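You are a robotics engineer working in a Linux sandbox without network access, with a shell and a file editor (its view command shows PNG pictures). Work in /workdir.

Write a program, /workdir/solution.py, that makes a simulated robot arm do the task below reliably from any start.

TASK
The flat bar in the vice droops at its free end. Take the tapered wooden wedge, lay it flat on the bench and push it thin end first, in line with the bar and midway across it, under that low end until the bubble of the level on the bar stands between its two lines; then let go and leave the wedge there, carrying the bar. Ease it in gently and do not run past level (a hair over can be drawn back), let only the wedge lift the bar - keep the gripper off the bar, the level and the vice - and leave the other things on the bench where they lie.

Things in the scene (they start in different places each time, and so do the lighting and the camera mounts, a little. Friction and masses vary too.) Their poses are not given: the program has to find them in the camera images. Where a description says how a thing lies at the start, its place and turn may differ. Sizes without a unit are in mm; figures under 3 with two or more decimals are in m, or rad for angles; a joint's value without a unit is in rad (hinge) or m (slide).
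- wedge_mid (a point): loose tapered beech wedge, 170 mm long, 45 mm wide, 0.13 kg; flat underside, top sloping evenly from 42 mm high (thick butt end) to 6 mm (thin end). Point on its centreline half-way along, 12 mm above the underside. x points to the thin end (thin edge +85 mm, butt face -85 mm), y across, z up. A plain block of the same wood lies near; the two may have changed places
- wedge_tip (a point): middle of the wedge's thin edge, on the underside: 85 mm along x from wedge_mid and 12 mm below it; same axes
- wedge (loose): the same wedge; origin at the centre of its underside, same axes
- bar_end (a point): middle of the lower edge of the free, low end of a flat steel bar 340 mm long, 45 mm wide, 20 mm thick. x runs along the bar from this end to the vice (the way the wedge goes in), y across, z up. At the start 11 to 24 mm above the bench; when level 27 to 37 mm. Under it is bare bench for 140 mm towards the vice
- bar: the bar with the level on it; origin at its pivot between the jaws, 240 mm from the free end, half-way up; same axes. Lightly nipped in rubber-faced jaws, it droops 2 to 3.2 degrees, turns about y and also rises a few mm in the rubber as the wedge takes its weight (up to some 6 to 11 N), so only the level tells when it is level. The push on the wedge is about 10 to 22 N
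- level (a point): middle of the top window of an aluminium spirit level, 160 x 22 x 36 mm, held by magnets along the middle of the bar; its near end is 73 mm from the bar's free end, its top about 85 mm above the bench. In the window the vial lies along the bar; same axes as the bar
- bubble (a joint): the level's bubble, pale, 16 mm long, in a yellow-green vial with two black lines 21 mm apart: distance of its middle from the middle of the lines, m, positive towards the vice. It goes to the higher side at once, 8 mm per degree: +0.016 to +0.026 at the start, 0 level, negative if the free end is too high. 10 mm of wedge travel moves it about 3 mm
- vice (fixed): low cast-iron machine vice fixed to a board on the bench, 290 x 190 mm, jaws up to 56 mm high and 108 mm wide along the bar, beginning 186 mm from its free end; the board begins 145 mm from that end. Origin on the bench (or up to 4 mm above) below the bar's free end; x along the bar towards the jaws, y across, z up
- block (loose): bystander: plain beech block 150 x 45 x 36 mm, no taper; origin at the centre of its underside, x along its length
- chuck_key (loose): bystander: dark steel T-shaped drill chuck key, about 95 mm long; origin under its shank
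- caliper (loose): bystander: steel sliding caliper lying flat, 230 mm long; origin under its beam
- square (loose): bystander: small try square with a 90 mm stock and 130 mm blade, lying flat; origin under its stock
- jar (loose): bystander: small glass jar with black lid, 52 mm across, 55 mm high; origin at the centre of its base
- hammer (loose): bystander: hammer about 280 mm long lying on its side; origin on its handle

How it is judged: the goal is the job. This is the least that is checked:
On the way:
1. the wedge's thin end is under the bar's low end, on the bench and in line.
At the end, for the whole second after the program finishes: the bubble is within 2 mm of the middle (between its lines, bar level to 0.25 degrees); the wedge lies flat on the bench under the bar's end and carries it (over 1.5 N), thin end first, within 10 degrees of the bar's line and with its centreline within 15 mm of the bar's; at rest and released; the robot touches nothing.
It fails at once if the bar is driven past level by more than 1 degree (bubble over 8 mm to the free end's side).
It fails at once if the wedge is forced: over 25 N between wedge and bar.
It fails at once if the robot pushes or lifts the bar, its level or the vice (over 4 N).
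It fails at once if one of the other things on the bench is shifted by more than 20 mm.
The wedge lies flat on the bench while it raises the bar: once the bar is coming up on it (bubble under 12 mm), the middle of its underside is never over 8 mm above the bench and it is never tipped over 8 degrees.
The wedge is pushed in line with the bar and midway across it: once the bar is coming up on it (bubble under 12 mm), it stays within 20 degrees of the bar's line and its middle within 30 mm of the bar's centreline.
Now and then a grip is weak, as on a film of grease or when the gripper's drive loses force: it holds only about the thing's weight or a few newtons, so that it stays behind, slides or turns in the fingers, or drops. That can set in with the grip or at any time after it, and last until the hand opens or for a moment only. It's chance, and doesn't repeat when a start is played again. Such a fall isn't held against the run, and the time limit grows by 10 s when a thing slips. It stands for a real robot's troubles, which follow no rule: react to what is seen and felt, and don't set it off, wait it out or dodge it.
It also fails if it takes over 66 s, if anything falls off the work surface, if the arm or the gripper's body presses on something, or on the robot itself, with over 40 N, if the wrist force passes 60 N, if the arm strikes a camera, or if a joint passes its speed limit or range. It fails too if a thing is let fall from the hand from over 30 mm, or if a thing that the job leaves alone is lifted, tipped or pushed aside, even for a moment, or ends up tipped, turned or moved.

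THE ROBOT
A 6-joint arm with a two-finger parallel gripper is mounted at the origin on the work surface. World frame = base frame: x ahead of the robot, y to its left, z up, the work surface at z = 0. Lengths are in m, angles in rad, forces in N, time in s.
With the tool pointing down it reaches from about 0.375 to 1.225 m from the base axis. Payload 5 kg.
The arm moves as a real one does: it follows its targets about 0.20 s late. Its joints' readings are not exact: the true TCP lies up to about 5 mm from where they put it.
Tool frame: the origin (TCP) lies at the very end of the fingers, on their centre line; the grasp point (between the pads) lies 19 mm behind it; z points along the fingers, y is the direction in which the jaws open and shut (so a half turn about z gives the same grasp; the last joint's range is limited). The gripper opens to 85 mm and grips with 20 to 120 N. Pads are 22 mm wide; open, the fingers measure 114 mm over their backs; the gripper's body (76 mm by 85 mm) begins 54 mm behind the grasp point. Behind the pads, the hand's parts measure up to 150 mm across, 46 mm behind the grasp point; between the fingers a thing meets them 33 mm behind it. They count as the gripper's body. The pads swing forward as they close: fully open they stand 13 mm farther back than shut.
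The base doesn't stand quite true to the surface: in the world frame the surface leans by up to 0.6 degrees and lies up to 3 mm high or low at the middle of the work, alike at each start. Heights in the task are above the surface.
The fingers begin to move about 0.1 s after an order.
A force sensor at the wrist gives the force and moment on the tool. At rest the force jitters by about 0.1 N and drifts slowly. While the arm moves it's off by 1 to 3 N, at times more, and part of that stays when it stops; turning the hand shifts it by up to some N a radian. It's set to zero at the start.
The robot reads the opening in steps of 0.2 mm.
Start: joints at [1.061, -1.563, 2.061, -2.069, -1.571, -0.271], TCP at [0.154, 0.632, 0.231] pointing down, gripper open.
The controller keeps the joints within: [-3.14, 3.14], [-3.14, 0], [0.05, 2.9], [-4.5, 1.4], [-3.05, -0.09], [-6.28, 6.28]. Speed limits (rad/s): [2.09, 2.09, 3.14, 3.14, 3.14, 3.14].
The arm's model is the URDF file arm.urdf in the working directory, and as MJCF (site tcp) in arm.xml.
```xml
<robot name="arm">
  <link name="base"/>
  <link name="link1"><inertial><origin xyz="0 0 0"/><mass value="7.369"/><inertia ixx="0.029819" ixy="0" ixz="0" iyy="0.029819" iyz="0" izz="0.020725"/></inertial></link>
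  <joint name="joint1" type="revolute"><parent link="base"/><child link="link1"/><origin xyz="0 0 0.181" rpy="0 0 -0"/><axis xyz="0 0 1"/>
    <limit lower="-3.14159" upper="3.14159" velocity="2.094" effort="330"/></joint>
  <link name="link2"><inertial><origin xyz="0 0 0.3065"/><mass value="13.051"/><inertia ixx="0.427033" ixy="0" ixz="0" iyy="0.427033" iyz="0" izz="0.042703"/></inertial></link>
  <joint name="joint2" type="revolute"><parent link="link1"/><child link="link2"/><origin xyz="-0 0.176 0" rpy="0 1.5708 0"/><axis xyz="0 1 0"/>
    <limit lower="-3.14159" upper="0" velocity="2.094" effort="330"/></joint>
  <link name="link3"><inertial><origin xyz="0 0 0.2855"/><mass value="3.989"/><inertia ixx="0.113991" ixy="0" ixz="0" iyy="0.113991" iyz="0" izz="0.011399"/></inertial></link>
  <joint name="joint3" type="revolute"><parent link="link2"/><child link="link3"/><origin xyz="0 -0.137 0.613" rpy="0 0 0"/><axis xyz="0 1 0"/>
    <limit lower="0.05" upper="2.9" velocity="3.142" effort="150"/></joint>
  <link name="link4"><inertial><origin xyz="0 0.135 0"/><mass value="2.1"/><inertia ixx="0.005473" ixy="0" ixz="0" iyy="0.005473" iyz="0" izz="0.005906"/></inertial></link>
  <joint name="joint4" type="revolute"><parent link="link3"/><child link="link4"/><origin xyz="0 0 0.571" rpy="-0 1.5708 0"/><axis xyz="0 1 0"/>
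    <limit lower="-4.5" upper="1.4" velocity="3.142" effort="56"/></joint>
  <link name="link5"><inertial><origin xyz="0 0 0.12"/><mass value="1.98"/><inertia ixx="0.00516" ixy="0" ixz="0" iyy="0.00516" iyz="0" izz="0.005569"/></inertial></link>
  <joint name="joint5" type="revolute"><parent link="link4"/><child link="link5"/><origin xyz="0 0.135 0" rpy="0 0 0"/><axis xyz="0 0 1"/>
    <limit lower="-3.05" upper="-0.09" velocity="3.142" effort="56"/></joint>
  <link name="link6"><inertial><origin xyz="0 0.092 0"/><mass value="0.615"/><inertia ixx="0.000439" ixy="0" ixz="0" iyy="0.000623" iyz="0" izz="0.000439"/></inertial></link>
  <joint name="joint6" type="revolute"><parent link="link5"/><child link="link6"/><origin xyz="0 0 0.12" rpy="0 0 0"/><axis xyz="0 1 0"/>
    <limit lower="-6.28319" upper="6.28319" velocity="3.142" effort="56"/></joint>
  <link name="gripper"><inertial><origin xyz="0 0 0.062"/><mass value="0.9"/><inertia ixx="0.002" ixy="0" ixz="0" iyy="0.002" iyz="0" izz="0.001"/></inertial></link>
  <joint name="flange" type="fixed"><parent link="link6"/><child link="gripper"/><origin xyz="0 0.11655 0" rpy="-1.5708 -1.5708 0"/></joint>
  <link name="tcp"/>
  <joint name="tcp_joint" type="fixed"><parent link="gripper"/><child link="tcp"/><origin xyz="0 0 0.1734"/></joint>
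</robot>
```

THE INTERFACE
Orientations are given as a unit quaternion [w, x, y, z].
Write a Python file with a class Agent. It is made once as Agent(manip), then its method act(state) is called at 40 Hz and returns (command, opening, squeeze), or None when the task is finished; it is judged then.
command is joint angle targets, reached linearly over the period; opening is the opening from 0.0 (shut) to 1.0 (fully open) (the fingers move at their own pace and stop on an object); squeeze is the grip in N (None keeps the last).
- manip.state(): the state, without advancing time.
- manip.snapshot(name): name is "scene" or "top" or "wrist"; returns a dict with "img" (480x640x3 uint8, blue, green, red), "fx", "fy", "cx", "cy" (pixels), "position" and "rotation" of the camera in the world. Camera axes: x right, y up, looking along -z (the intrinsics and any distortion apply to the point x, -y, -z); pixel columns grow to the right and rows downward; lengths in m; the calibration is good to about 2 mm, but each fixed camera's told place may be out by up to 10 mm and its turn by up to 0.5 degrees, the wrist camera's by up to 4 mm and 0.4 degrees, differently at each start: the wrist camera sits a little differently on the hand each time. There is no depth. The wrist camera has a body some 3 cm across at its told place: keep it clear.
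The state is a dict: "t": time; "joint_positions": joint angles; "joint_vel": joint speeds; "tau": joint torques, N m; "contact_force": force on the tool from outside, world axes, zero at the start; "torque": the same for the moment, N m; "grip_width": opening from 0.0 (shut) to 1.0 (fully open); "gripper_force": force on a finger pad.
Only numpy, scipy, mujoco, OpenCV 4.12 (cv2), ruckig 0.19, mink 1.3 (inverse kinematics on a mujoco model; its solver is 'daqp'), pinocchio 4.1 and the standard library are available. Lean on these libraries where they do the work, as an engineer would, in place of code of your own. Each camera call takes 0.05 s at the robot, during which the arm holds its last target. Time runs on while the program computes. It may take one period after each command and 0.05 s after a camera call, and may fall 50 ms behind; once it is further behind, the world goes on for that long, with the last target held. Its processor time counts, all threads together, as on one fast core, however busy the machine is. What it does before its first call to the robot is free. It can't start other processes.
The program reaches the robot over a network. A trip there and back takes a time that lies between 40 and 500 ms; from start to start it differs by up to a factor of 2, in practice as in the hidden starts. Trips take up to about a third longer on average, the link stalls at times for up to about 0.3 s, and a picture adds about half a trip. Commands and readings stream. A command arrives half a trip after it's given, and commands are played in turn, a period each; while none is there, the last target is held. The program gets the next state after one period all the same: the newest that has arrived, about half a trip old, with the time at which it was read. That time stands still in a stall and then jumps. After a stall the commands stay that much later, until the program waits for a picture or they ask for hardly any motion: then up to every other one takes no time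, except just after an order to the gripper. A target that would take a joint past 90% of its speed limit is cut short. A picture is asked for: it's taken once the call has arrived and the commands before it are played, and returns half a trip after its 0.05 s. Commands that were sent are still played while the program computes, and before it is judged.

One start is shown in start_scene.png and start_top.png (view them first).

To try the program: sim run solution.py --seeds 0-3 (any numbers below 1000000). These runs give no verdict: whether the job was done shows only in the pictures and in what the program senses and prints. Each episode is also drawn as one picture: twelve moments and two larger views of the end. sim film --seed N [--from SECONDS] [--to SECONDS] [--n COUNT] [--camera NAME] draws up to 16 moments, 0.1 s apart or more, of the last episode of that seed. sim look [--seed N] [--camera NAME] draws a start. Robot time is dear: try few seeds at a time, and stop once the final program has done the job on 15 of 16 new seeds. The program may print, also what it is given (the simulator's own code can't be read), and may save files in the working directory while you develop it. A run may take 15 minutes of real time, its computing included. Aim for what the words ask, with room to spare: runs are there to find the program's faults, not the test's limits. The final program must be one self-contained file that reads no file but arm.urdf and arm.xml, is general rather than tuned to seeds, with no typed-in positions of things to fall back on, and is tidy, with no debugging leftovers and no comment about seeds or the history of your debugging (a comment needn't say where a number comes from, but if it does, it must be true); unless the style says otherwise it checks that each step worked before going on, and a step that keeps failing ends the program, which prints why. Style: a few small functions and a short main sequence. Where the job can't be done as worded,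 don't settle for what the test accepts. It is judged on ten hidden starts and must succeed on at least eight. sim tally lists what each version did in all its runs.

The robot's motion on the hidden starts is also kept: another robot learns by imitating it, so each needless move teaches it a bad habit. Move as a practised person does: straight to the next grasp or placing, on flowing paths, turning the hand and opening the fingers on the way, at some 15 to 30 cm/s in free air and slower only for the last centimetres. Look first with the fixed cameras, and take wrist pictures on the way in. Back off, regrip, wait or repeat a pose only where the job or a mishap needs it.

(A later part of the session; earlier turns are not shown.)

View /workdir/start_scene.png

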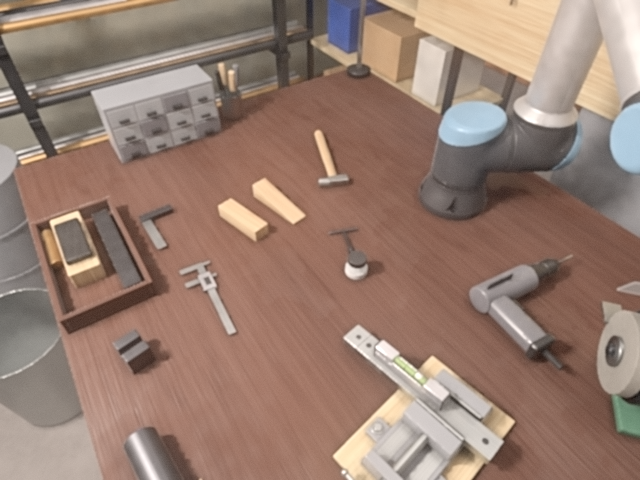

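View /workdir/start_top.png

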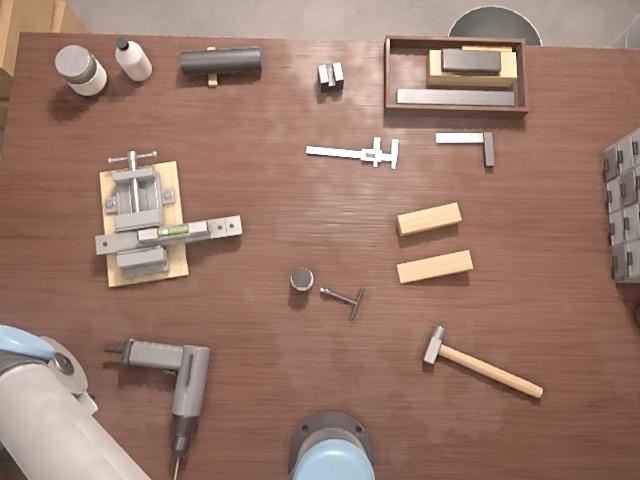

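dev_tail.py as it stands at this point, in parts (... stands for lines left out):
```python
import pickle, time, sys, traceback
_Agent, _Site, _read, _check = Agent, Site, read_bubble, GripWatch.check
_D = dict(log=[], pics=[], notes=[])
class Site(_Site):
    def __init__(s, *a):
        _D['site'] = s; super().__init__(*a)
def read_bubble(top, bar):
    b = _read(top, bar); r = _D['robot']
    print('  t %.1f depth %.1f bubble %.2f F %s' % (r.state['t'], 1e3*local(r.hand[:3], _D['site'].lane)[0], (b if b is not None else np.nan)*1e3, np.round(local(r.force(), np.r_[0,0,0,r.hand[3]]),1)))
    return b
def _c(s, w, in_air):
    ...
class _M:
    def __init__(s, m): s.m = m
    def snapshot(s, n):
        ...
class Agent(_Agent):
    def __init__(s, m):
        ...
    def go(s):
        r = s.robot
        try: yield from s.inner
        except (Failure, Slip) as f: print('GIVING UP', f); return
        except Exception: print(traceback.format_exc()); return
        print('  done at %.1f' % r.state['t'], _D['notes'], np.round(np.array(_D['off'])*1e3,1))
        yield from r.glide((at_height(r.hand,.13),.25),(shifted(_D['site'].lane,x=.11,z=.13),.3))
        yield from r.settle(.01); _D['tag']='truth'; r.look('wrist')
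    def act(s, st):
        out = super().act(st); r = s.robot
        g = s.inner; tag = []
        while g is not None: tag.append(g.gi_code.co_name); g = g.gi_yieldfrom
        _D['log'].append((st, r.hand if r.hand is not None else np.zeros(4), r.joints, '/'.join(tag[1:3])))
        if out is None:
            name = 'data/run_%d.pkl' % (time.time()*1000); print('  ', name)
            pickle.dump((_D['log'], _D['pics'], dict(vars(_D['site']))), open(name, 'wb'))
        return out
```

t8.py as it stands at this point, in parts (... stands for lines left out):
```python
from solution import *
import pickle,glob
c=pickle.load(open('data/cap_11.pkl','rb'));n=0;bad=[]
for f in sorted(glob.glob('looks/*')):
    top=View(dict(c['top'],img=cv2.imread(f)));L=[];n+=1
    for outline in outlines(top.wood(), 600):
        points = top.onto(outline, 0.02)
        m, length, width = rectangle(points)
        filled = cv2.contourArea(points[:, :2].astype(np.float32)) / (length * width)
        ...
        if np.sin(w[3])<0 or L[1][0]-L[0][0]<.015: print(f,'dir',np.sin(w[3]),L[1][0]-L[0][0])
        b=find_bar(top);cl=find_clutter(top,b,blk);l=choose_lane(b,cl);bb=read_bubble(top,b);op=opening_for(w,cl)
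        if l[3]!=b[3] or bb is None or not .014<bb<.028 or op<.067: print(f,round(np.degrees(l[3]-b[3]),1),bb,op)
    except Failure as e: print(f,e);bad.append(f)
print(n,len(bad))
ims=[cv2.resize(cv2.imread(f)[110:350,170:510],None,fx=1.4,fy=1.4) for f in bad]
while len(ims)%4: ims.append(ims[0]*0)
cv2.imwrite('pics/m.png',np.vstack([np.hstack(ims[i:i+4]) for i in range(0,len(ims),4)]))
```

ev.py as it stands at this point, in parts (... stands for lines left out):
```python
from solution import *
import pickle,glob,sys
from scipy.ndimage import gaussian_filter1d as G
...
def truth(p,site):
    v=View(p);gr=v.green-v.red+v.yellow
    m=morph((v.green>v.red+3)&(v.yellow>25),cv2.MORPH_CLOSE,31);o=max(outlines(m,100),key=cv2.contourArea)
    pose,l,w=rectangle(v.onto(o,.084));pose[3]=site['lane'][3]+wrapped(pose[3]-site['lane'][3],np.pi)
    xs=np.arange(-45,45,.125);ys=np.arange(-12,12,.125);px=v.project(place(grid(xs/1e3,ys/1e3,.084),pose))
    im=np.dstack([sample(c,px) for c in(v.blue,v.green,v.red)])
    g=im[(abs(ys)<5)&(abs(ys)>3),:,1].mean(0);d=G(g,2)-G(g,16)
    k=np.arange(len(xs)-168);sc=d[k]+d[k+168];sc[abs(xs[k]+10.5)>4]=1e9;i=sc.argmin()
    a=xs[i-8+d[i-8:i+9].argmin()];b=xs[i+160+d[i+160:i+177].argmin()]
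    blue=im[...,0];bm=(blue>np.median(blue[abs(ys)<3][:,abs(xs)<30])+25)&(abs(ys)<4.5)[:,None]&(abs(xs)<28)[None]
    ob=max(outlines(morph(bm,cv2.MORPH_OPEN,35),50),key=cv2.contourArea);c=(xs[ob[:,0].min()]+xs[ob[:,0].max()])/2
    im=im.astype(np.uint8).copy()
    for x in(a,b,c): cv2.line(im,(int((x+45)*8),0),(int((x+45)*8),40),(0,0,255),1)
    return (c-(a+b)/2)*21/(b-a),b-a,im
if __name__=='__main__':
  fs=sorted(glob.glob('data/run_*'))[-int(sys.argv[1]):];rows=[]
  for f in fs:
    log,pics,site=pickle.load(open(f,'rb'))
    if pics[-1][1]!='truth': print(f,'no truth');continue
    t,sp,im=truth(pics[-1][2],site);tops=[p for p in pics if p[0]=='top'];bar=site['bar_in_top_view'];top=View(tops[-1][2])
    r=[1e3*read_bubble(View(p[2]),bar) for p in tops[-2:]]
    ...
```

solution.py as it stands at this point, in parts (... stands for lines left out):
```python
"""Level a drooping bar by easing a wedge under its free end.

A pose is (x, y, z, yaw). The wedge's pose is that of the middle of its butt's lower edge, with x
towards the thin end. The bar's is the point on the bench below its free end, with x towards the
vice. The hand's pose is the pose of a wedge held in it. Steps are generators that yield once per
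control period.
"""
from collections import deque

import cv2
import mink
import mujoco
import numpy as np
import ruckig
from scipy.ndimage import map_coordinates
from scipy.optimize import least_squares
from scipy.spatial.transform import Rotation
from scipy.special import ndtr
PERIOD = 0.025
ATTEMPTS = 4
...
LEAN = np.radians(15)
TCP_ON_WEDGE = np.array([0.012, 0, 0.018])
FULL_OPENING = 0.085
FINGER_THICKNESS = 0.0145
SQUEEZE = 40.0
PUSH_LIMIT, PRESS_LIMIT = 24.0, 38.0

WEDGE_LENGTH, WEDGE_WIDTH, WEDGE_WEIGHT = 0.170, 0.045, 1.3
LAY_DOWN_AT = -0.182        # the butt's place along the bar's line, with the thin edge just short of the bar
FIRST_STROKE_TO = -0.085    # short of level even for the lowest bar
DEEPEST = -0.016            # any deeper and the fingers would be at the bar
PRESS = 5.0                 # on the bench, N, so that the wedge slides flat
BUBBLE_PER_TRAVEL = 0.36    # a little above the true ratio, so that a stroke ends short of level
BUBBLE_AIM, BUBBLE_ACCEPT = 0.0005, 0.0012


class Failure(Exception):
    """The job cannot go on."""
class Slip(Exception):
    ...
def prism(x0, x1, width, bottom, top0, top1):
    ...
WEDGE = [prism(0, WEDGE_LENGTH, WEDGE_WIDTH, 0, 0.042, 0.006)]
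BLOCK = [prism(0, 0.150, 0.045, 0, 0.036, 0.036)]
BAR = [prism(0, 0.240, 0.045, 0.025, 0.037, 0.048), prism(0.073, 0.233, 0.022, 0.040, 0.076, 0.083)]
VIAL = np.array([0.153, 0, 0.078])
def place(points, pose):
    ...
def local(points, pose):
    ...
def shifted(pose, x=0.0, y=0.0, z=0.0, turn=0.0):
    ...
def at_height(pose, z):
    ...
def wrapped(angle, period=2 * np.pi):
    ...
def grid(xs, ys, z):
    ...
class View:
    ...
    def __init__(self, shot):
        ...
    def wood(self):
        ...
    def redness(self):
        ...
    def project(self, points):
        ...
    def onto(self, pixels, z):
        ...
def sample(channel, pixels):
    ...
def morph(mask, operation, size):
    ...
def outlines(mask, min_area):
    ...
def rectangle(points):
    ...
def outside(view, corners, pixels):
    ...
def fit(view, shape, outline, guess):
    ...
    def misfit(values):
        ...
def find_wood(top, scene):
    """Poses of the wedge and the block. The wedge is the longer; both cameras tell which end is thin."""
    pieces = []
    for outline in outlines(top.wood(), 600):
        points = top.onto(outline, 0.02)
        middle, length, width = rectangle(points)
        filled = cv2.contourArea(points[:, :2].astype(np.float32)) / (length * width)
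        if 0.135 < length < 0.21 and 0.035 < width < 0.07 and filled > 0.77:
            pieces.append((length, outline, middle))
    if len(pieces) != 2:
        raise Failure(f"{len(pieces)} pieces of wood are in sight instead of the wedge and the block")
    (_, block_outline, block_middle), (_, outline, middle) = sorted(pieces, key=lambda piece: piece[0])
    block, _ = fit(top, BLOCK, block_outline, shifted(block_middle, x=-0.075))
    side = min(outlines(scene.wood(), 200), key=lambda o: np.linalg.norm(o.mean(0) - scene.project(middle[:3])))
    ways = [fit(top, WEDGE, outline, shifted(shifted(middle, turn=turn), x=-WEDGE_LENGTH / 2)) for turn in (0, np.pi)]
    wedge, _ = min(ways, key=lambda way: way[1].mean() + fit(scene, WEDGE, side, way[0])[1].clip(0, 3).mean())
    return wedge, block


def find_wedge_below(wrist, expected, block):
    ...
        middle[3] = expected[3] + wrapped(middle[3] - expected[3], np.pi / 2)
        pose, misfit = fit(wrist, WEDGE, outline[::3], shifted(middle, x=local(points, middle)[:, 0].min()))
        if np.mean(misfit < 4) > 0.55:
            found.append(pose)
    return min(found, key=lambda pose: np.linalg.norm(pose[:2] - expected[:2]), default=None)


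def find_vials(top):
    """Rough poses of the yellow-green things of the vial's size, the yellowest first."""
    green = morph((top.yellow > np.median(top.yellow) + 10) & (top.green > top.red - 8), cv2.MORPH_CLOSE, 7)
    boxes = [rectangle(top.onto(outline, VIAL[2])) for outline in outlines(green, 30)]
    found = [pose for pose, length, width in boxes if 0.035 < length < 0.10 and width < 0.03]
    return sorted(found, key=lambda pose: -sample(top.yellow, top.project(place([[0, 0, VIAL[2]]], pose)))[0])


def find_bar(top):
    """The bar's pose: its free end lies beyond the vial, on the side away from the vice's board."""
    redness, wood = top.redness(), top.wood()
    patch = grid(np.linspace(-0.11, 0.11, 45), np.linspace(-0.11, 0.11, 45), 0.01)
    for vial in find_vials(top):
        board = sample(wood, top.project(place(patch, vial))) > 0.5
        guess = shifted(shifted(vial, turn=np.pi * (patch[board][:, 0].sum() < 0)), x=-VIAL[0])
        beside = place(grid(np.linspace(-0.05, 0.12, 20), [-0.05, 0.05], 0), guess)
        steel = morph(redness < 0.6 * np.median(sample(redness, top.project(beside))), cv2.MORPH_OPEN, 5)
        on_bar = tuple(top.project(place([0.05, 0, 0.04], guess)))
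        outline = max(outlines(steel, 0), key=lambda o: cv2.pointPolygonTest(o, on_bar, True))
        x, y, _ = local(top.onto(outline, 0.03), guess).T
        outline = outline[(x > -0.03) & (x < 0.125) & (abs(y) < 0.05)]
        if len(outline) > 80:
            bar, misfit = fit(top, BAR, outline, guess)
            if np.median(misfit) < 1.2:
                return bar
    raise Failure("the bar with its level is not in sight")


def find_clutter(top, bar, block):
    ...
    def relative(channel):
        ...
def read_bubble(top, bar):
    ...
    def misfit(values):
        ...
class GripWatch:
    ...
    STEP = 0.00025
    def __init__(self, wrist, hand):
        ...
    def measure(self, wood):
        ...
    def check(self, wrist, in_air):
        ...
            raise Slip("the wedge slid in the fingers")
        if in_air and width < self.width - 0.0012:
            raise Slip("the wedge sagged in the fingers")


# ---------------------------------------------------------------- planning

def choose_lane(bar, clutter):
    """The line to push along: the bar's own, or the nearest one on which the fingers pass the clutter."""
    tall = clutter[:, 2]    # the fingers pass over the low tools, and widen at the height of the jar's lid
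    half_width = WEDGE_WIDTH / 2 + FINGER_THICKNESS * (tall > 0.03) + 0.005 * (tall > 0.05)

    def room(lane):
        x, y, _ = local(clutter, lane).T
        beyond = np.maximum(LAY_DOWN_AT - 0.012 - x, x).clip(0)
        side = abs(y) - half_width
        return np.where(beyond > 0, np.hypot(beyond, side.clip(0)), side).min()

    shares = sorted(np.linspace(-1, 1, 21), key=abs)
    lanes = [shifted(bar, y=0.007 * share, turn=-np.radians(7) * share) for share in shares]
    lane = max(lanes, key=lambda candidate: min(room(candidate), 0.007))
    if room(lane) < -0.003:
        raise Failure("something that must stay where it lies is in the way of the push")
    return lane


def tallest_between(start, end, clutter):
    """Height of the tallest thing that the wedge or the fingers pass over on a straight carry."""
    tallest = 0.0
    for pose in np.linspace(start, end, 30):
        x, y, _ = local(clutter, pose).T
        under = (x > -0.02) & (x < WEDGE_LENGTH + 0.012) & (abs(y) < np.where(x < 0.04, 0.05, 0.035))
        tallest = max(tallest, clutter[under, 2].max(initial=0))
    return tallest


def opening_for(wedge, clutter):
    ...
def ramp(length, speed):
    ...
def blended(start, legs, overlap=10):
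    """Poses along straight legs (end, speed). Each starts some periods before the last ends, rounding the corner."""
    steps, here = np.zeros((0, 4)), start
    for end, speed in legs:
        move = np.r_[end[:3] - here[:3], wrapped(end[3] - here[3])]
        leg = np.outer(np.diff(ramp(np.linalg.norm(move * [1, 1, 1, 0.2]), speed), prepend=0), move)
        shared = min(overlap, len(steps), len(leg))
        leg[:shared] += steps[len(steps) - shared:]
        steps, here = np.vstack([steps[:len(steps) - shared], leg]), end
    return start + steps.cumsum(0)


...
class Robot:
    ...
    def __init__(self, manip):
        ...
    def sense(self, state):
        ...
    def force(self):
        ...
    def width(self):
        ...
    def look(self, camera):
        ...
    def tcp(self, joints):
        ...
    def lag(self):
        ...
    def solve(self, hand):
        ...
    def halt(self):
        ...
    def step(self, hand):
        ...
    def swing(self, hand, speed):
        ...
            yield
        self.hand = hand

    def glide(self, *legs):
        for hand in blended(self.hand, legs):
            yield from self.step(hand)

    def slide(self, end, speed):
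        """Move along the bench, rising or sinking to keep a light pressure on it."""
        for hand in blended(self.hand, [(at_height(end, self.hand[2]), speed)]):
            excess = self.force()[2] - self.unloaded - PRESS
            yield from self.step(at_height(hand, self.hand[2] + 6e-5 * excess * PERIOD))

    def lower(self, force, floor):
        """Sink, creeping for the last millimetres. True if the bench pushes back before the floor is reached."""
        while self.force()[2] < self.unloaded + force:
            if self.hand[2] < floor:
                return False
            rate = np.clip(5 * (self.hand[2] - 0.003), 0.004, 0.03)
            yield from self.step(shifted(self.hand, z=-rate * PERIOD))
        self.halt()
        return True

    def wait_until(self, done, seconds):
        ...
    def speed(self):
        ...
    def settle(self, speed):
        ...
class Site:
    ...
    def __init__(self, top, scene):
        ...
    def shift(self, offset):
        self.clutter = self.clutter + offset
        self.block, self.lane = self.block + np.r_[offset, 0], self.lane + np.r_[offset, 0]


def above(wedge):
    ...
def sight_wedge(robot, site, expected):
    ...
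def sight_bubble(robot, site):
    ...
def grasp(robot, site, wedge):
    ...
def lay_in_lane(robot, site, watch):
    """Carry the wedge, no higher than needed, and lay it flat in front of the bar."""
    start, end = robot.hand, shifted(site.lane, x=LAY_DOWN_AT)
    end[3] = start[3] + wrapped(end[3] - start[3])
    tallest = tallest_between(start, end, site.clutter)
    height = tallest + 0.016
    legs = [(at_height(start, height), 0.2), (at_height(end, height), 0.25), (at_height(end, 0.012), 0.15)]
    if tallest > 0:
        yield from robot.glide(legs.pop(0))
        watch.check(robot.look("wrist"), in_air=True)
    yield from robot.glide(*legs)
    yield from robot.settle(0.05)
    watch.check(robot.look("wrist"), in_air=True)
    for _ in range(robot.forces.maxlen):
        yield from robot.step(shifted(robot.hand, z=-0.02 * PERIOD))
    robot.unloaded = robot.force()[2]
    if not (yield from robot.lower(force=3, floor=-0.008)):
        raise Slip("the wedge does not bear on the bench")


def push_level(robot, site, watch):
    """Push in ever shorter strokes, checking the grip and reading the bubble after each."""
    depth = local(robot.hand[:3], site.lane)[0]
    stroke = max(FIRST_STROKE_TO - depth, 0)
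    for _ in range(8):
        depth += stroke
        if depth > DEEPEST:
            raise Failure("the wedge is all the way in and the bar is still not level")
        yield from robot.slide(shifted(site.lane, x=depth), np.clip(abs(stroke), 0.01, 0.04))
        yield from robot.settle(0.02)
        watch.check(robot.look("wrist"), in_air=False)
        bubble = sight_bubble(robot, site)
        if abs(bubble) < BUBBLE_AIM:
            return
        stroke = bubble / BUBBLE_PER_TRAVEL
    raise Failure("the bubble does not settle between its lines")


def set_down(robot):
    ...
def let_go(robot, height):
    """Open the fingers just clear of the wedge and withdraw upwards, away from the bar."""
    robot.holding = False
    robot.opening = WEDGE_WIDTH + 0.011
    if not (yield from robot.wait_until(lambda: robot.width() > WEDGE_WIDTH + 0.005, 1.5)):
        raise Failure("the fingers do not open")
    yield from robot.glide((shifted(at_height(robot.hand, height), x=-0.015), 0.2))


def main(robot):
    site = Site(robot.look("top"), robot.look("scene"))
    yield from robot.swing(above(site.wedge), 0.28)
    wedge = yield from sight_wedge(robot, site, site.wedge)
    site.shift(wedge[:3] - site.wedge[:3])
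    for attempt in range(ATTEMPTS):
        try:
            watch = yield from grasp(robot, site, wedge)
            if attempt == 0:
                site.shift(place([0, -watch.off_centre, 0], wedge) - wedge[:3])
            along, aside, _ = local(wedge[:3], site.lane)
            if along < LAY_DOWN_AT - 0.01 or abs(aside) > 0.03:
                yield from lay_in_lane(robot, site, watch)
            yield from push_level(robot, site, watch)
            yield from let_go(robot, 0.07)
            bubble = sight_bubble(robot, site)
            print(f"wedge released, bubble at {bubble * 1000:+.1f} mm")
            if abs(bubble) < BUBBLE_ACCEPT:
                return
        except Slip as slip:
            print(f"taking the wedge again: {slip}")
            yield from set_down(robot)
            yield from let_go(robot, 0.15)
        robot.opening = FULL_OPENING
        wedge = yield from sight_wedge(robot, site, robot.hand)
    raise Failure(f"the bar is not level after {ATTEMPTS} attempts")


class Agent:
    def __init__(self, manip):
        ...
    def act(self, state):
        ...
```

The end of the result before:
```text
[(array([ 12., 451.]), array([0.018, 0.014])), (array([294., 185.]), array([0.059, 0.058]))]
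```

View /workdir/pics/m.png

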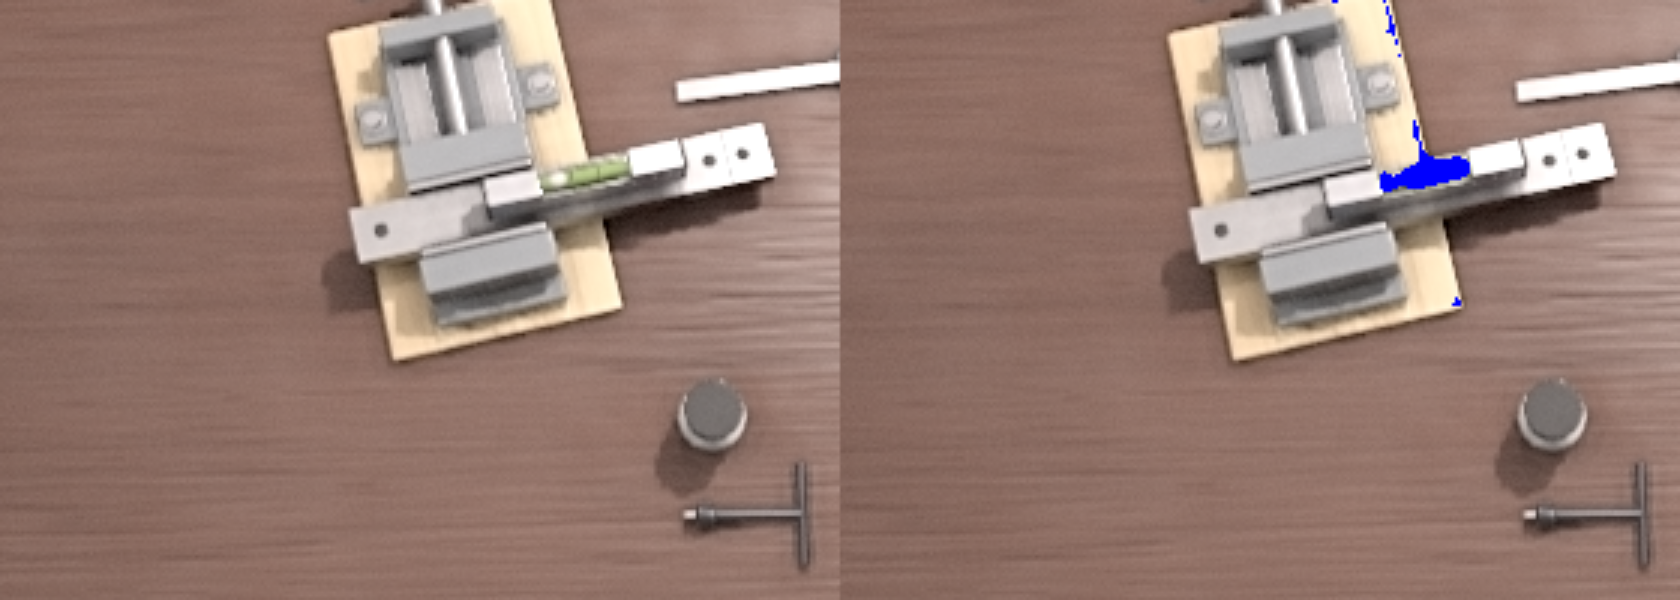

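```bash
cd /workdir; python - <<'E'
s=open('solution.py').read()
def rep(a,b):
    global s
    assert s.count(a)==1,a
    s=s.replace(a,b)
def sect(a,b,new):
    global s
    i=s.index(a);j=s.index(b,i);s=s[:i]+new+s[j:]
sect("def find_vials","def find_bar",'''def find_vials(top):
    """Rough poses of the yellow-green things of the vial's size, the clearly green ones first."""
    yellow = (top.yellow > np.median(top.yellow[::8, ::8]) + 10) & (top.red < 250)
    for greener in (2, -8):
        for outline in outlines(morph(yellow & (top.green > top.red + greener), cv2.MORPH_CLOSE, 7), 30):
            pose, length, width = rectangle(top.onto(outline, VIAL[2]))
            if 0.035 < length < 0.10 and width < 0.023:
                yield pose


''')
rep("np.median(misfit) < 1.2","np.median(misfit) < 1.3")
sect("    if len(pieces) != 2:","    block, _ = fit",'''    if len(pieces) < 2:
        raise Failure("the wedge and the block are not both in sight")
    pair = min(combinations(pieces, 2), key=lambda two: np.linalg.norm(two[0][2][:2] - two[1][2][:2]))
    (_, block_outline, block_middle), (_, outline, middle) = sorted(pair, key=lambda piece: piece[0])
''')
rep("from collections import deque\n","from collections import deque\nfrom itertools import combinations, product\n")
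sect("LAY_DOWN_AT =","PRESS = 5.0",'''# Depths: where the butt is along the bar's line, from the bar's free end.
LAY_DOWN_AT = -0.182        # the thin edge is just short of the bar
FIRST_STROKE_TO = -0.085    # short of level even for the lowest bar
STRAIGHT_FROM = -0.065      # a wedge brought in slantwise is in line from here on
DEEPEST = -0.018            # any deeper and the fingers would be at the bar

''')
sect("def choose_lane","def tallest_between",'''class Lane:
    """The wedge's way in: the bar's own line unless something lies there.

    Both shares run from -1 to 1. `shift` moves the whole lane a little to one side;
    `slant` starts the wedge at an angle, which is taken out as it goes in.
    """

    def __init__(self, bar, shift, slant):
        self.line = shifted(bar, y=0.007 * shift, turn=-np.radians(7) * shift)
        self.slant = -np.radians(24) * slant
        self.start = LAY_DOWN_AT - WEDGE_WIDTH / 2 * abs(np.tan(self.slant + self.line[3] - bar[3]))

    def pose(self, depth):
        share = np.interp(depth, [LAY_DOWN_AT, STRAIGHT_FROM], [1, 0])
        return shifted(shifted(self.line, turn=share * self.slant), x=depth)

    def depth(self, pose):
        return -np.linalg.norm(pose[:2] - self.line[:2])

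    def holds(self, wedge):
        """Whether the wedge can be slid on from where it lies."""
        depth = self.depth(wedge)
        return depth > self.start - 0.01 and np.linalg.norm(wedge[:2] - self.pose(depth)[:2]) < 0.02

    def room(self, clutter):
        """The least gap on the way. The fingers pass over the low tools, and widen at the height of the jar's lid."""
        def gap(x, y, back, front, half_width):
            along, aside = np.maximum(back - x, x - front), abs(y) - half_width
            return np.hypot(along.clip(0), aside.clip(0)) + np.minimum(np.maximum(along, aside), 0)

        height = clutter[:, 2]
        fingers = WEDGE_WIDTH / 2 + FINGER_THICKNESS * (height > 0.03) + 0.005 * (height > 0.05)
        x, y, _ = np.array([local(clutter, self.pose(d)).T for d in np.linspace(self.start, -0.025, 17)]).swapaxes(0, 1)
        gaps = np.minimum(gap(x, y, 0, WEDGE_LENGTH, WEDGE_WIDTH / 2), gap(x, y, -0.012 * (height > 0.03), 0.024, fingers))
        return gaps.min(initial=1.0)


def choose_lane(bar, clutter):
    """The lane nearest the bar's line that leaves enough room, or else the roomiest."""
    x, y, _ = local(clutter, bar).T
    near = clutter[(x > -0.25) & (abs(y) < 0.17)]
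    best, most = None, -0.003
    for shift, slant in sorted(product(np.linspace(-1, 1, 9), np.linspace(-1, 1, 17)),
                               key=lambda shares: abs(shares[0]) + 0.7 * abs(shares[1])):
        lane = Lane(bar, shift, slant)
        room = lane.room(near)
        if room > 0.007:
            return lane
        if room > most:
            best, most = lane, room
    if best is None:
        raise Failure("something that must stay where it lies is in the wedge's way, close to the bar's end")
    return best


''')
sect("    def slide(self","    def lower(",'''    def slide(self, poses):
        """Move along the bench, rising or sinking to keep a light pressure on it."""
        for hand in poses:
            if self.state["gripper_force"] < SQUEEZE / 3:
                raise Slip("the grip went slack")
            excess = self.force()[2] - self.unloaded - PRESS
            yield from self.step(at_height(hand, self.hand[2] + 6e-5 * excess * PERIOD))

''')
rep("self.block, self.lane = self.block + np.r_[offset, 0], self.lane + np.r_[offset, 0]","self.block = self.block + np.r_[offset, 0]\n        self.lane.line = self.lane.line + np.r_[offset, 0]")
rep("start, end = robot.hand, shifted(site.lane, x=LAY_DOWN_AT)","start, end = robot.hand, site.lane.pose(site.lane.start)")
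sect("def push_level","        yield from robot.settle(0.02)",'''def push_level(robot, site, watch):
    """Push in ever shorter strokes, checking the grip and reading the bubble after each."""
    stroke = max(FIRST_STROKE_TO - site.lane.depth(robot.hand), 0)
    for _ in range(8):
        depth = site.lane.depth(robot.hand)
        if depth + stroke > DEEPEST:
            raise Failure("the wedge is all the way in and the bar is still not level")
        astray = difference(site.lane.pose(depth), robot.hand)
        shares = ramp(abs(stroke) + np.linalg.norm(astray[:2]), np.clip(abs(stroke), 0.01, 0.04))
        yield from robot.slide(site.lane.pose(depth + share * stroke) + (1 - share) * astray for share in shares)
''')
rep('''def grid(''','''def difference(start, end):
    """From one pose to another, turning the short way."""
    return np.r_[end[:3] - start[:3], wrapped(end[3] - start[3])]


def grid(''')
rep("move = np.r_[end[:3] - here[:3], wrapped(end[3] - here[3])]","move = difference(here, end)")
rep("    end[3] = start[3] + wrapped(end[3] - start[3])\n","")
rep("np.linspace(start, end, 30)","np.linspace(start, start + difference(start, end), 30)")
rep('''            along, aside, _ = local(wedge[:3], site.lane)
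            if along < LAY_DOWN_AT - 0.01 or abs(aside) > 0.03:
''','''            if not site.lane.holds(wedge):
''')
rep('''    robot.opening = WEDGE_WIDTH + 0.011
    if not (yield from robot.wait_until(lambda: robot.width() > WEDGE_WIDTH + 0.005, 1.5)):''','''    robot.opening = WEDGE_WIDTH + 0.008
    if not (yield from robot.wait_until(lambda: robot.width() > WEDGE_WIDTH + 0.004, 1.5)):''')
rep("        robot.opening = FULL_OPENING\n        wedge = yield","        wedge = yield")
open('solution.py','w').write(s)
t=open('dev_tail.py').read().replace("1e3*local(r.hand[:3], _D['site'].lane)[0]","1e3*_D['site'].lane.depth(r.hand)").replace("shifted(_D['site'].lane,x=.11,z=.13)","shifted(_D['site'].lane.line,x=.11,z=.13)").replace("dict(vars(_D['site']))","dict(vars(_D['site']),lane=getattr(getattr(_D['site'],'lane',None),'line',None))").replace("_D['site'] = s; super().__init__(*a)","_D['site'] = s; super().__init__(*a); print('  lane turn %.1f slant %.1f room %.1f' % (np.degrees(s.lane.line[3]-s.bar_in_top_view[3]), np.degrees(s.lane.slant), 1e3*s.lane.room(s.clutter)))")
open('dev_tail.py','w').write(t)
E
cat > t8.py <<'E'
from solution import *
import pickle,glob,time
c=pickle.load(open('data/cap_11.pkl','rb'));n=0;bad=[];ims=[]
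for f in sorted(glob.glob('looks/*')):
    im=cv2.imread(f);top=View(dict(c['top'],img=im));L=[];n+=1;l=None
    for outline in outlines(top.wood(), 600):
        points = top.onto(outline, 0.02)
        m, length, width = rectangle(points)
        filled = cv2.contourArea(points[:, :2].astype(np.float32)) / (length * width)
        if 0.135 < length < 0.21 and 0.035 < width < 0.07 and filled>.77: L.append((length,outline,m))
    L=sorted(min(combinations(L,2),key=lambda t:np.linalg.norm(t[0][2][:2]-t[1][2][:2])),key=lambda a:a[0])
    blk=fit(top,BLOCK,L[0][1],shifted(L[0][2],x=-.075))[0]
    b=find_bar(top);cl=find_clutter(top,b,blk);bb=read_bubble(top,b);t=time.time()
    if bb is None or not .014<bb<.028: print(f,'bubble',bb)
    try:
        l=choose_lane(b,cl)
        if l.slant==0 and l.line[3]==b[3]: continue
        print(f[-7:-4],'turn %.1f slant %.1f room %.1f  %.2fs'%(np.degrees(l.line[3]-b[3]),np.degrees(l.slant),l.room(cl)*1e3,time.time()-t))
        if abs(l.slant)<.12: continue
    except Failure as e: bad.append(f[-7:-4])
    x,y=top.project(place([-.07,0,.02],b)).astype(int);K=3
    o=cv2.resize(im[y-55:y+55,x-65:x+65],None,fx=K,fy=K,interpolation=cv2.INTER_CUBIC);T=lambda p:((p-[x-65,y-55]+.5)*K).astype(np.int32)
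    for d in(0,-.14,-.1,-.05):
        ll=l or Lane(b,0,0);cv2.polylines(o,[T(top.project(place(WEDGE[0][[0,2,6,4]],ll.pose(d or ll.start))))],True,(0,255,0) if l else (0,0,255))
    cv2.putText(o,f[-7:-4],(5,20),0,.7,(255,255,255),2);ims.append(o)
print(n,len(bad),bad)
while len(ims)%5: ims.append(ims[0]*0)
cv2.imwrite('pics/m.png',np.vstack([np.hstack(ims[i:i+5]) for i in range(0,len(ims),5)]))
E
python t8.py
```

View /workdir/pics/m.png

```text
121 turn 0.0 slant 9.0 room 11.1  0.01s
126 turn 0.0 slant 3.0 room 10.2  0.01s
131 turn 0.0 slant 3.0 room 11.0  0.01s
134 turn 0.0 slant -9.0 room 12.0  0.01s
136 turn 7.0 slant 24.0 room 9.1  0.13s
143 turn 3.5 slant 6.0 room 7.1  0.03s
206 turn 7.0 slant 24.0 room 3.0  0.13s
207 turn 0.0 slant 6.0 room 16.4  0.01s
209 turn -7.0 slant -24.0 room 4.7  0.11s
222 turn 0.0 slant 3.0 room 10.6  0.01s
223 turn 0.0 slant 24.0 room 7.9  0.04s
225 turn 0.0 slant 3.0 room 12.0  0.01s
229 turn 0.0 slant 6.0 room 13.9  0.01s
238 turn 5.3 slant -0.0 room 7.3  0.04s
241 turn 7.0 slant 24.0 room 0.1  0.13s
242 turn 7.0 slant 6.0 room 8.4  0.10s
248 turn 0.0 slant -9.0 room 9.9  0.01s
250 turn 0.0 slant 6.0 room 14.8  0.01s
256 turn 0.0 slant 3.0 room 7.9  0.01s
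269 turn 0.0 slant 24.0 room 10.3  0.05s
271 turn 3.5 slant 24.0 room 10.0  0.09s
looks/top_274.png bubble None
274 turn -7.0 slant -9.0 room -2.9  0.18s
275 turn 0.0 slant 9.0 room 7.1  0.01s
278 turn 0.0 slant 6.0 room 7.9  0.01s
282 turn 0.0 slant -6.0 room 8.6  0.01s
284 turn 0.0 slant -3.0 room 8.9  0.01s
285 turn 0.0 slant 18.0 room 7.3  0.03s
289 turn -7.0 slant -24.0 room 8.6  0.16s
293 turn 0.0 slant 12.0 room 9.6  0.02s
294 turn 0.0 slant -9.0 room 16.1  0.01s
297 turn 0.0 slant 18.0 room 9.2  0.03s
148 9 ['102', '123', '135', '202', '239', '259', '264', '267', '295']
```

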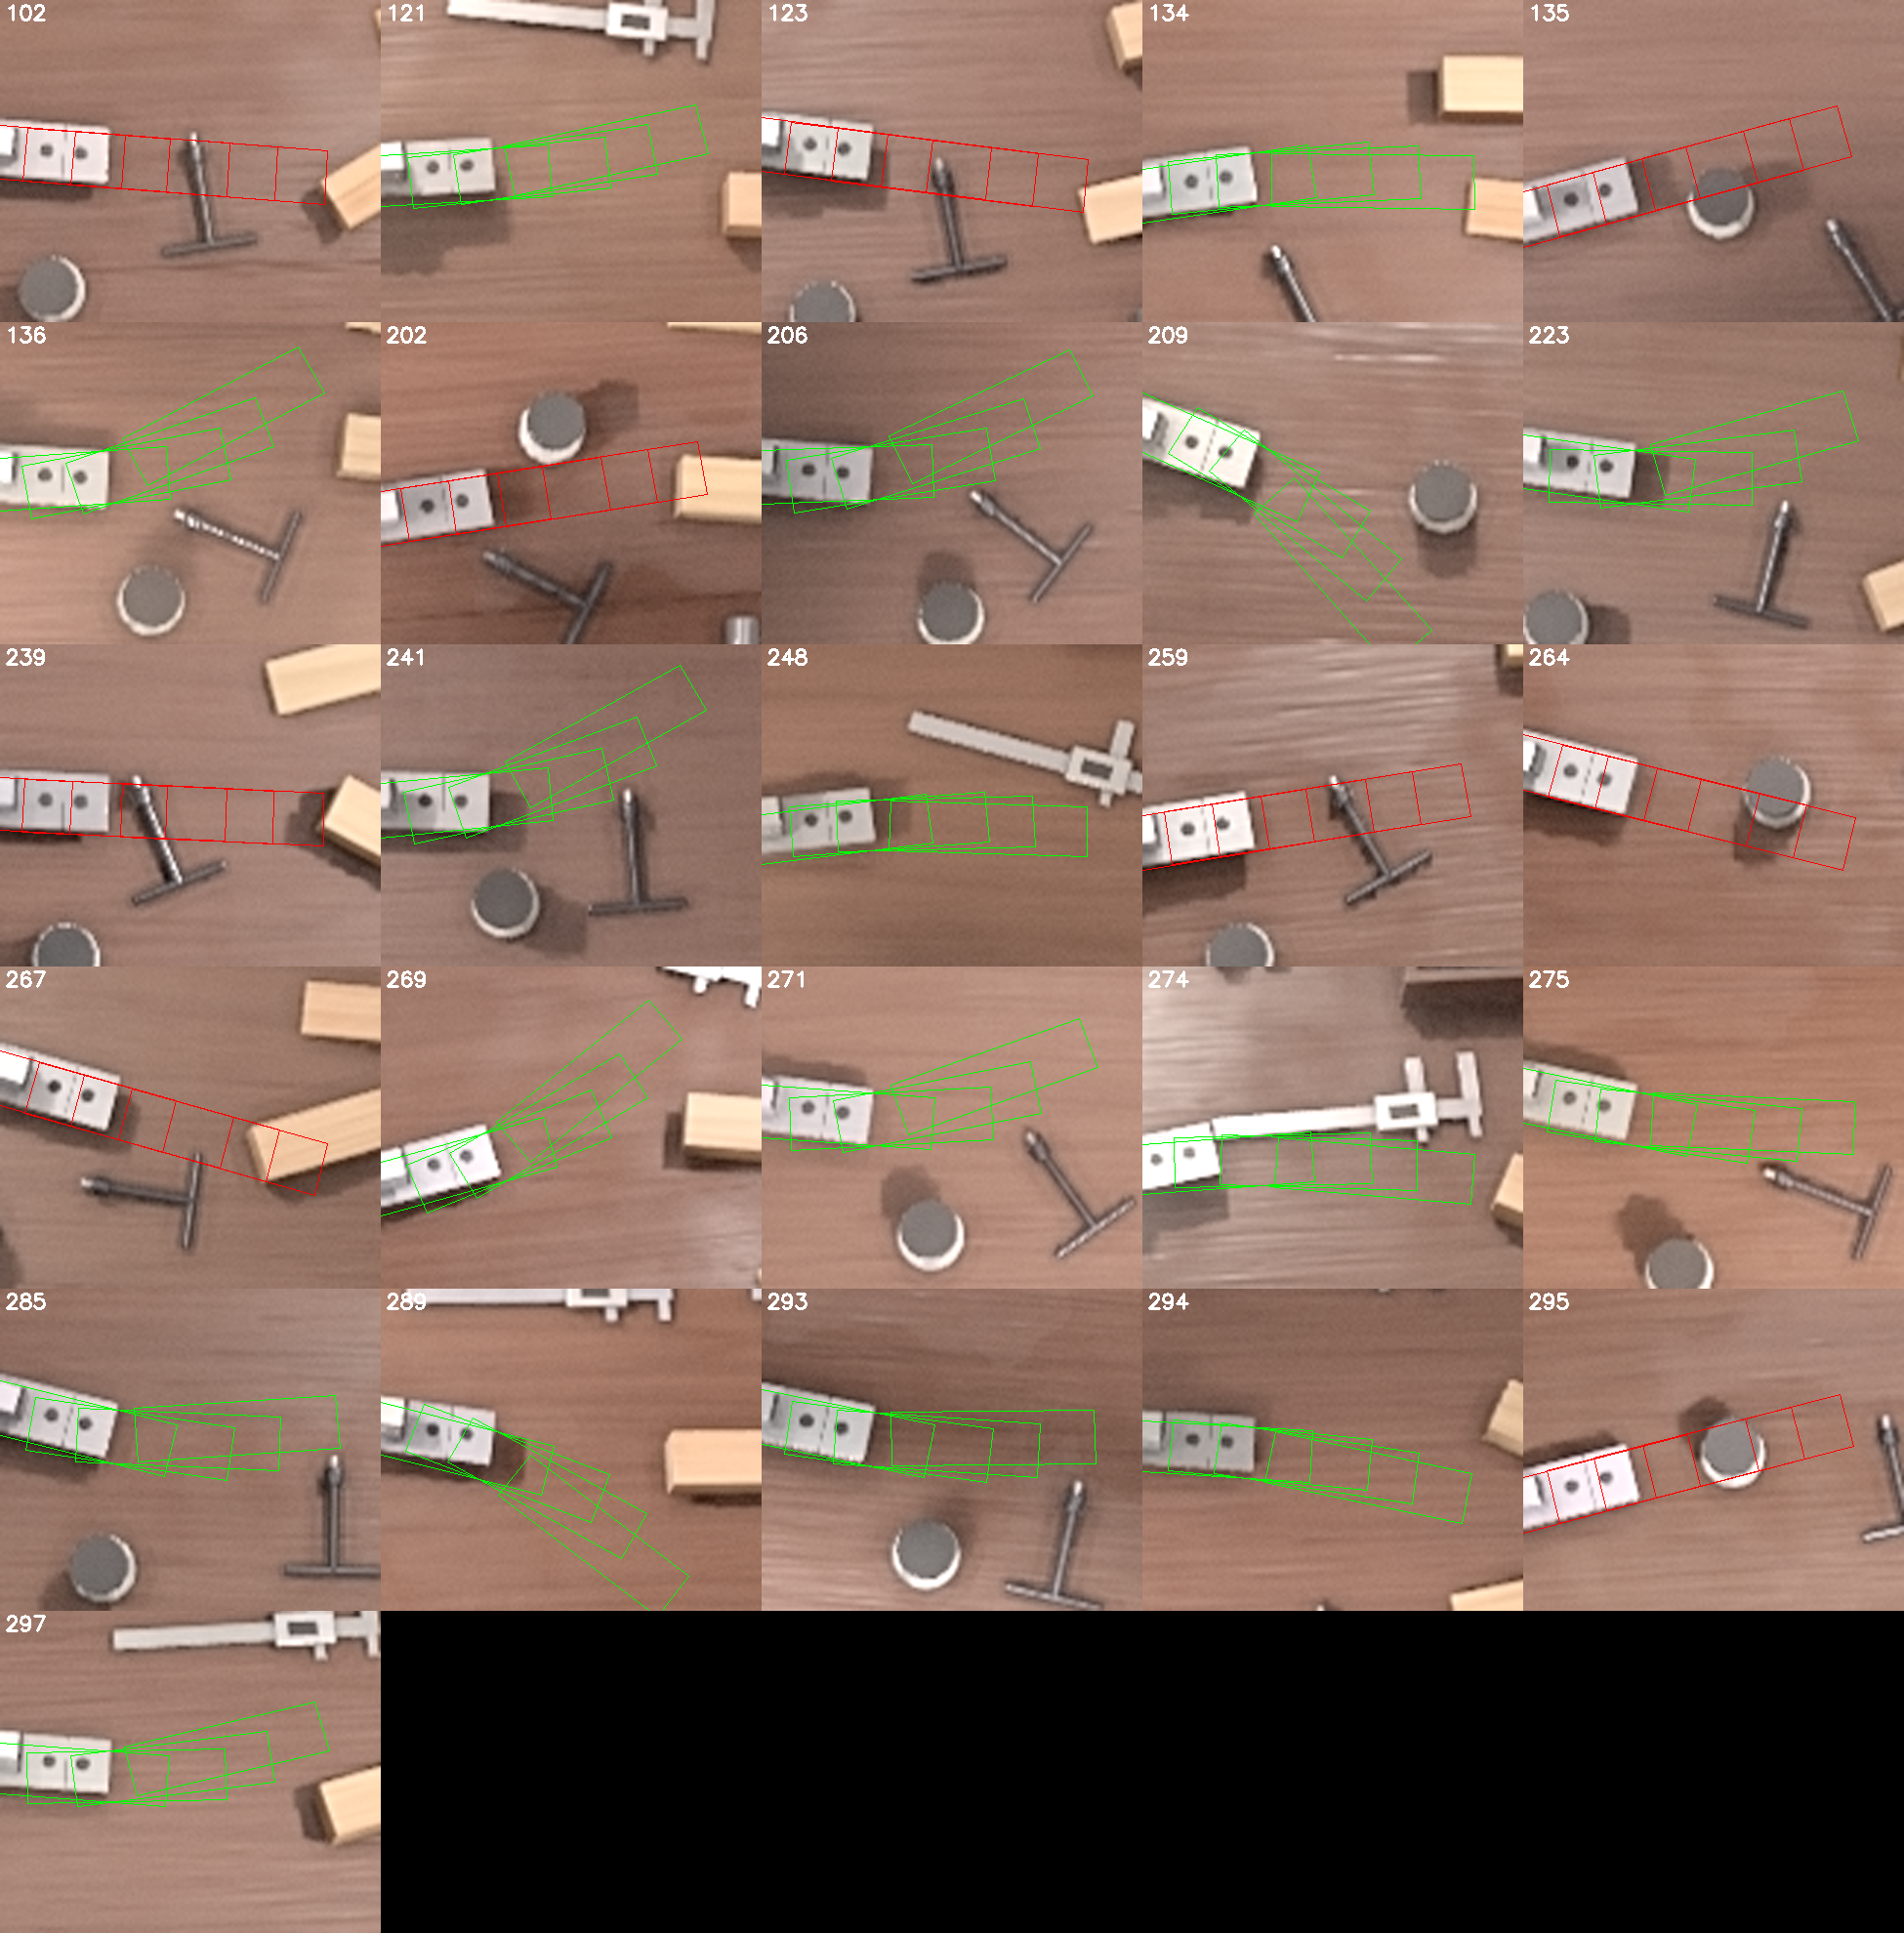

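```bash
cd /workdir; python - <<'E'
t=open('dev_tail.py').read()
t=t.replace("_D['tag']='truth'; r.look('wrist')","""_D['tag']='truth'; r.look('wrist')
        a=r.joints; b=np.array(_D['log'][0][0]['joint_positions'])
        for f in ramp(.6,.5): r.joints=a+f*(b-a); yield
        yield from r.settle(.02); _D['after']=r.manip.m.snapshot('top')""").replace("dict(vars(_D['site']),","dict(vars(_D['site']),after=_D.get('after'),")
open('dev_tail.py','w').write(t)
E
cat > df.py <<'E'
from solution import *
import pickle,glob,sys
ims=[]
for f in sorted(glob.glob('data/run_*'))[-int(sys.argv[1]):]:
    log,pics,site=pickle.load(open(f,'rb'))
    if site.get('after') is None: continue
    a=cv2.cvtColor(pics[0][2]['img'],6).astype(np.float32);b=cv2.cvtColor(site['after']['img'],6).astype(np.float32);b*=np.median(a)/np.median(b)
    im=np.dstack([b,b,a]).clip(0,255).astype(np.uint8)[115:365,170:520];im=cv2.resize(im,None,fx=1.4,fy=1.4,interpolation=cv2.INTER_CUBIC)
    # largest shift of any bystander patch, by optical flow at the clutter points
    top=View(pics[0][2]);cl=find_clutter(top,site['bar_in_top_view'],find_wood(top,View(pics[1][2]))[1])
    m=np.zeros(a.shape,np.uint8);px=top.project(cl).round().astype(int).clip(0,[639,479]);m[px[:,1],px[:,0]]=1;m=cv2.dilate(m,np.ones((5,5)));m[:120]=0;m[340:]=0;m[:,:270]=0;m[:,520:]=0
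    A,B=a.astype(np.uint8),b.clip(0,255).astype(np.uint8);p=cv2.goodFeaturesToTrack(A,80,.03,6,mask=m);q,st,_=cv2.calcOpticalFlowPyrLK(A,B,p,None,winSize=(11,11),maxLevel=1)
    d=np.linalg.norm(q-p,axis=2)[:,0];k=np.argsort(-d)[:3]
    print(f[-10:-4],'largest shifts px',d[k].round(2),p[k,0].astype(int).tolist())
    cv2.putText(im,f[-10:-4],(5,20),0,.7,(255,255,255),2);ims.append(im)
while len(ims)%4: ims.append(ims[0]*0)
cv2.imwrite('pics/d.png',np.vstack([np.hstack(ims[i:i+4]) for i in range(0,len(ims),4)]))
E
cat solution.py dev_tail.py > dev.py; sim run dev.py --seeds 289,206,269,143,102 | grep -v drawn; python ev.py 5; python df.py 5
python - <<'E'
from solution import *
import solution as S,pickle
c=pickle.load(open('data/cap_11.pkl','rb'));top=View(dict(c['top'],img=cv2.imread('looks/top_274.png')));b=find_bar(top)
_l=S.least_squares
def l(*a,**k):
    r=_l(*a,**k);print(r.x.round(1),r.fun.std());return r
S.least_squares=l;read_bubble(top,b)
E
```

View /workdir/pics/d.png

```text
seed 289: ran (26.08 s, 0.24 s of it while the program computed)
  peaks (forces smoothed over 0.04 s; joint_speed as a share of its limit): {'wrist_N': 12.53, 'joint_speed': 0.52}
  printed:
      lane turn -7.0 slant -24.0 room 8.6
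    taking the wedge again: the wedge sagged in the fingers
      t 16.4 depth -85.0 bubble 10.70 F [-5.9  0.   6.6]
      t 17.9 depth -55.3 bubble 1.73 F [-8.1  0.1  5.7]
      t 18.8 depth -50.5 bubble 0.41 F [-8.5 -0.1  4.7]
      t 20.1 depth -65.5 bubble -0.15 F [-0.5  0.   0.7]
    wedge released, bubble at -0.2 mm
      done at 20.1 [(-1.7, 0.0), (None, 0.2), (None, 0.2), (None, 0.2)] [-2.2 15.2 40.2]
       data/run_1799215939908.pkl
seed 206: ran (25.3 s, 0.22 s of it while the program computed)
  peaks (forces smoothed over 0.04 s; joint_speed as a share of its limit): {'wrist_N': 15.42, 'joint_speed': 0.43}
  printed:
      lane turn 7.0 slant 24.0 room 2.0
      t 14.4 depth -85.0 bubble 14.27 F [-2.5 -0.1  0.1]
      t 16.0 depth -45.4 bubble 5.64 F [-6.   0.2  2.9]
      t 17.5 depth -29.7 bubble -0.80 F [-7.6  0.1  3.6]
      t 18.1 depth -31.9 bubble -0.35 F [ 1.5 -2.1  3.1]
      t 19.4 depth -46.9 bubble -0.47 F [ 0.2 -0.2  0.7]
    wedge released, bubble at -0.5 mm
      done at 19.4 [(-0.5, -0.1), (0.2, 0.4), (None, 0.3), (None, 0.3), (None, 0.3), (None, 0.3)] [ 0.5 12.6 44.8]
       data/run_1799215942055.pkl
seed 269: ran (28.11 s, 0.13 s of it while the program computed)
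  peaks (forces smoothed over 0.04 s; joint_speed as a share of its limit): {'wrist_N': 10.83, 'joint_speed': 0.49}
  printed:
      lane turn 0.0 slant 24.0 room 11.0
    taking the wedge again: the wedge left the fingers
      t 18.5 depth -85.0 bubble 9.88 F [-2.3 -0.  -1.2]
      t 20.1 depth -57.6 bubble 1.44 F [-4.9  0.1  0.2]
      t 20.9 depth -53.5 bubble 0.23 F [-5.5 -0.   1.1]
      t 22.2 depth -68.5 bubble 0.07 F [-0.6 -0.2  1. ]
    wedge released, bubble at +0.1 mm
      done at 22.2 [(-0.3, 0.1), (-0.9, 0.3), (None, 0.6), (None, 0.8), (None, 0.8)] [ 0.1 10.7 44.4]
       data/run_1799215946705.pkl
seed 143: ran (31.37 s, 0.12 s of it while the program computed)
  peaks (forces smoothed over 0.04 s; joint_speed as a share of its limit): {'wrist_N': 19.58, 'joint_speed': 0.24}
  printed:
      lane turn 5.3 slant -0.0 room 7.9
      t 14.3 depth -85.0 bubble 10.00 F [-4.4  0.3  3. ]
      t 16.0 depth -57.2 bubble -0.17 F [-6.8  0.1  3.3]
      t 17.3 depth -72.2 bubble 2.20 F [0.1 0.5 0.7]
    wedge released, bubble at +2.2 mm
      t 19.2 depth -57.8 bubble 0.79 F [-0.8  4.8 14.9]
      t 19.9 depth -55.6 bubble -0.99 F [-7.   0.5  2.9]
      t 20.5 depth -58.3 bubble -0.81 F [ 3.6 -0.4  5.9]
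      t 21.2 depth -60.6 bubble 0.27 F [4.2 0.3 6.7]
      t 22.5 depth -75.6 bubble 2.57 F [-0.3  0.2  1.1]
    wedge released, bubble at +2.6 mm
      t 24.4 depth -60.6 bubble 1.45 F [-1.3  6.2 17.2]
      t 25.2 depth -56.5 bubble 0.24 F [-1.5 -2.1 -0.1]
      t 26.5 depth -71.5 bubble 2.36 F [-0.3 -0.5  1.1]
    wedge released, bubble at +2.4 mm
      t 28.4 depth -59.6 bubble 0.25 F [-1.   5.6 17. ]
      t 29.7 depth -74.6 bubble 2.14 F [ 0. -0.  1.]
    wedge released, bubble at +2.1 mm
    GIVING UP the bar is not level after 4 attempts
       data/run_1799215958093.pkl
seed 102: ran (1.78 s, 0.2 s of it while the program computed)
  peaks (forces smoothed over 0.04 s; joint_speed as a share of its limit): {'wrist_N': 0.03, 'joint_speed': 0.0}
  printed:
    GIVING UP something that must stay where it lies is in the wedge's way, close to the bar's end
       data/run_1799215944212.pkl
5 run
939908 truth -0.06 (lines 21.4) top [0.41, -0.15] err -0.09 tan -0.13 0.32 Fmax 22 land z [0.  1.2]
942055 truth -2.66 (lines 21.2) top [-0.35, -0.47] err 2.19 tan -0.22 0.19 Fmax 25 land z [1.9 1.1]
data/run_1799215944212.pkl no truth
946705 truth 0.06 (lines 20.8) top [0.23, 0.07] err 0.00 tan -0.08 0.30 Fmax 22 land z [2.7 1.6]
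data/run_1799215958093.pkl no truth
939908 largest shifts px [0.44 0.42 0.38] [[402, 137], [478, 143], [312, 139]]
942055 largest shifts px [2.63 2.46 2.29] [[328, 262], [351, 280], [335, 268]]
946705 largest shifts px [0.06 0.04 0.04] [[454, 144], [356, 325], [327, 304]]
[-32.7  22.9  26.6   6.    4.2   0.3  27.4  30. ] 0.7191166595418903
```

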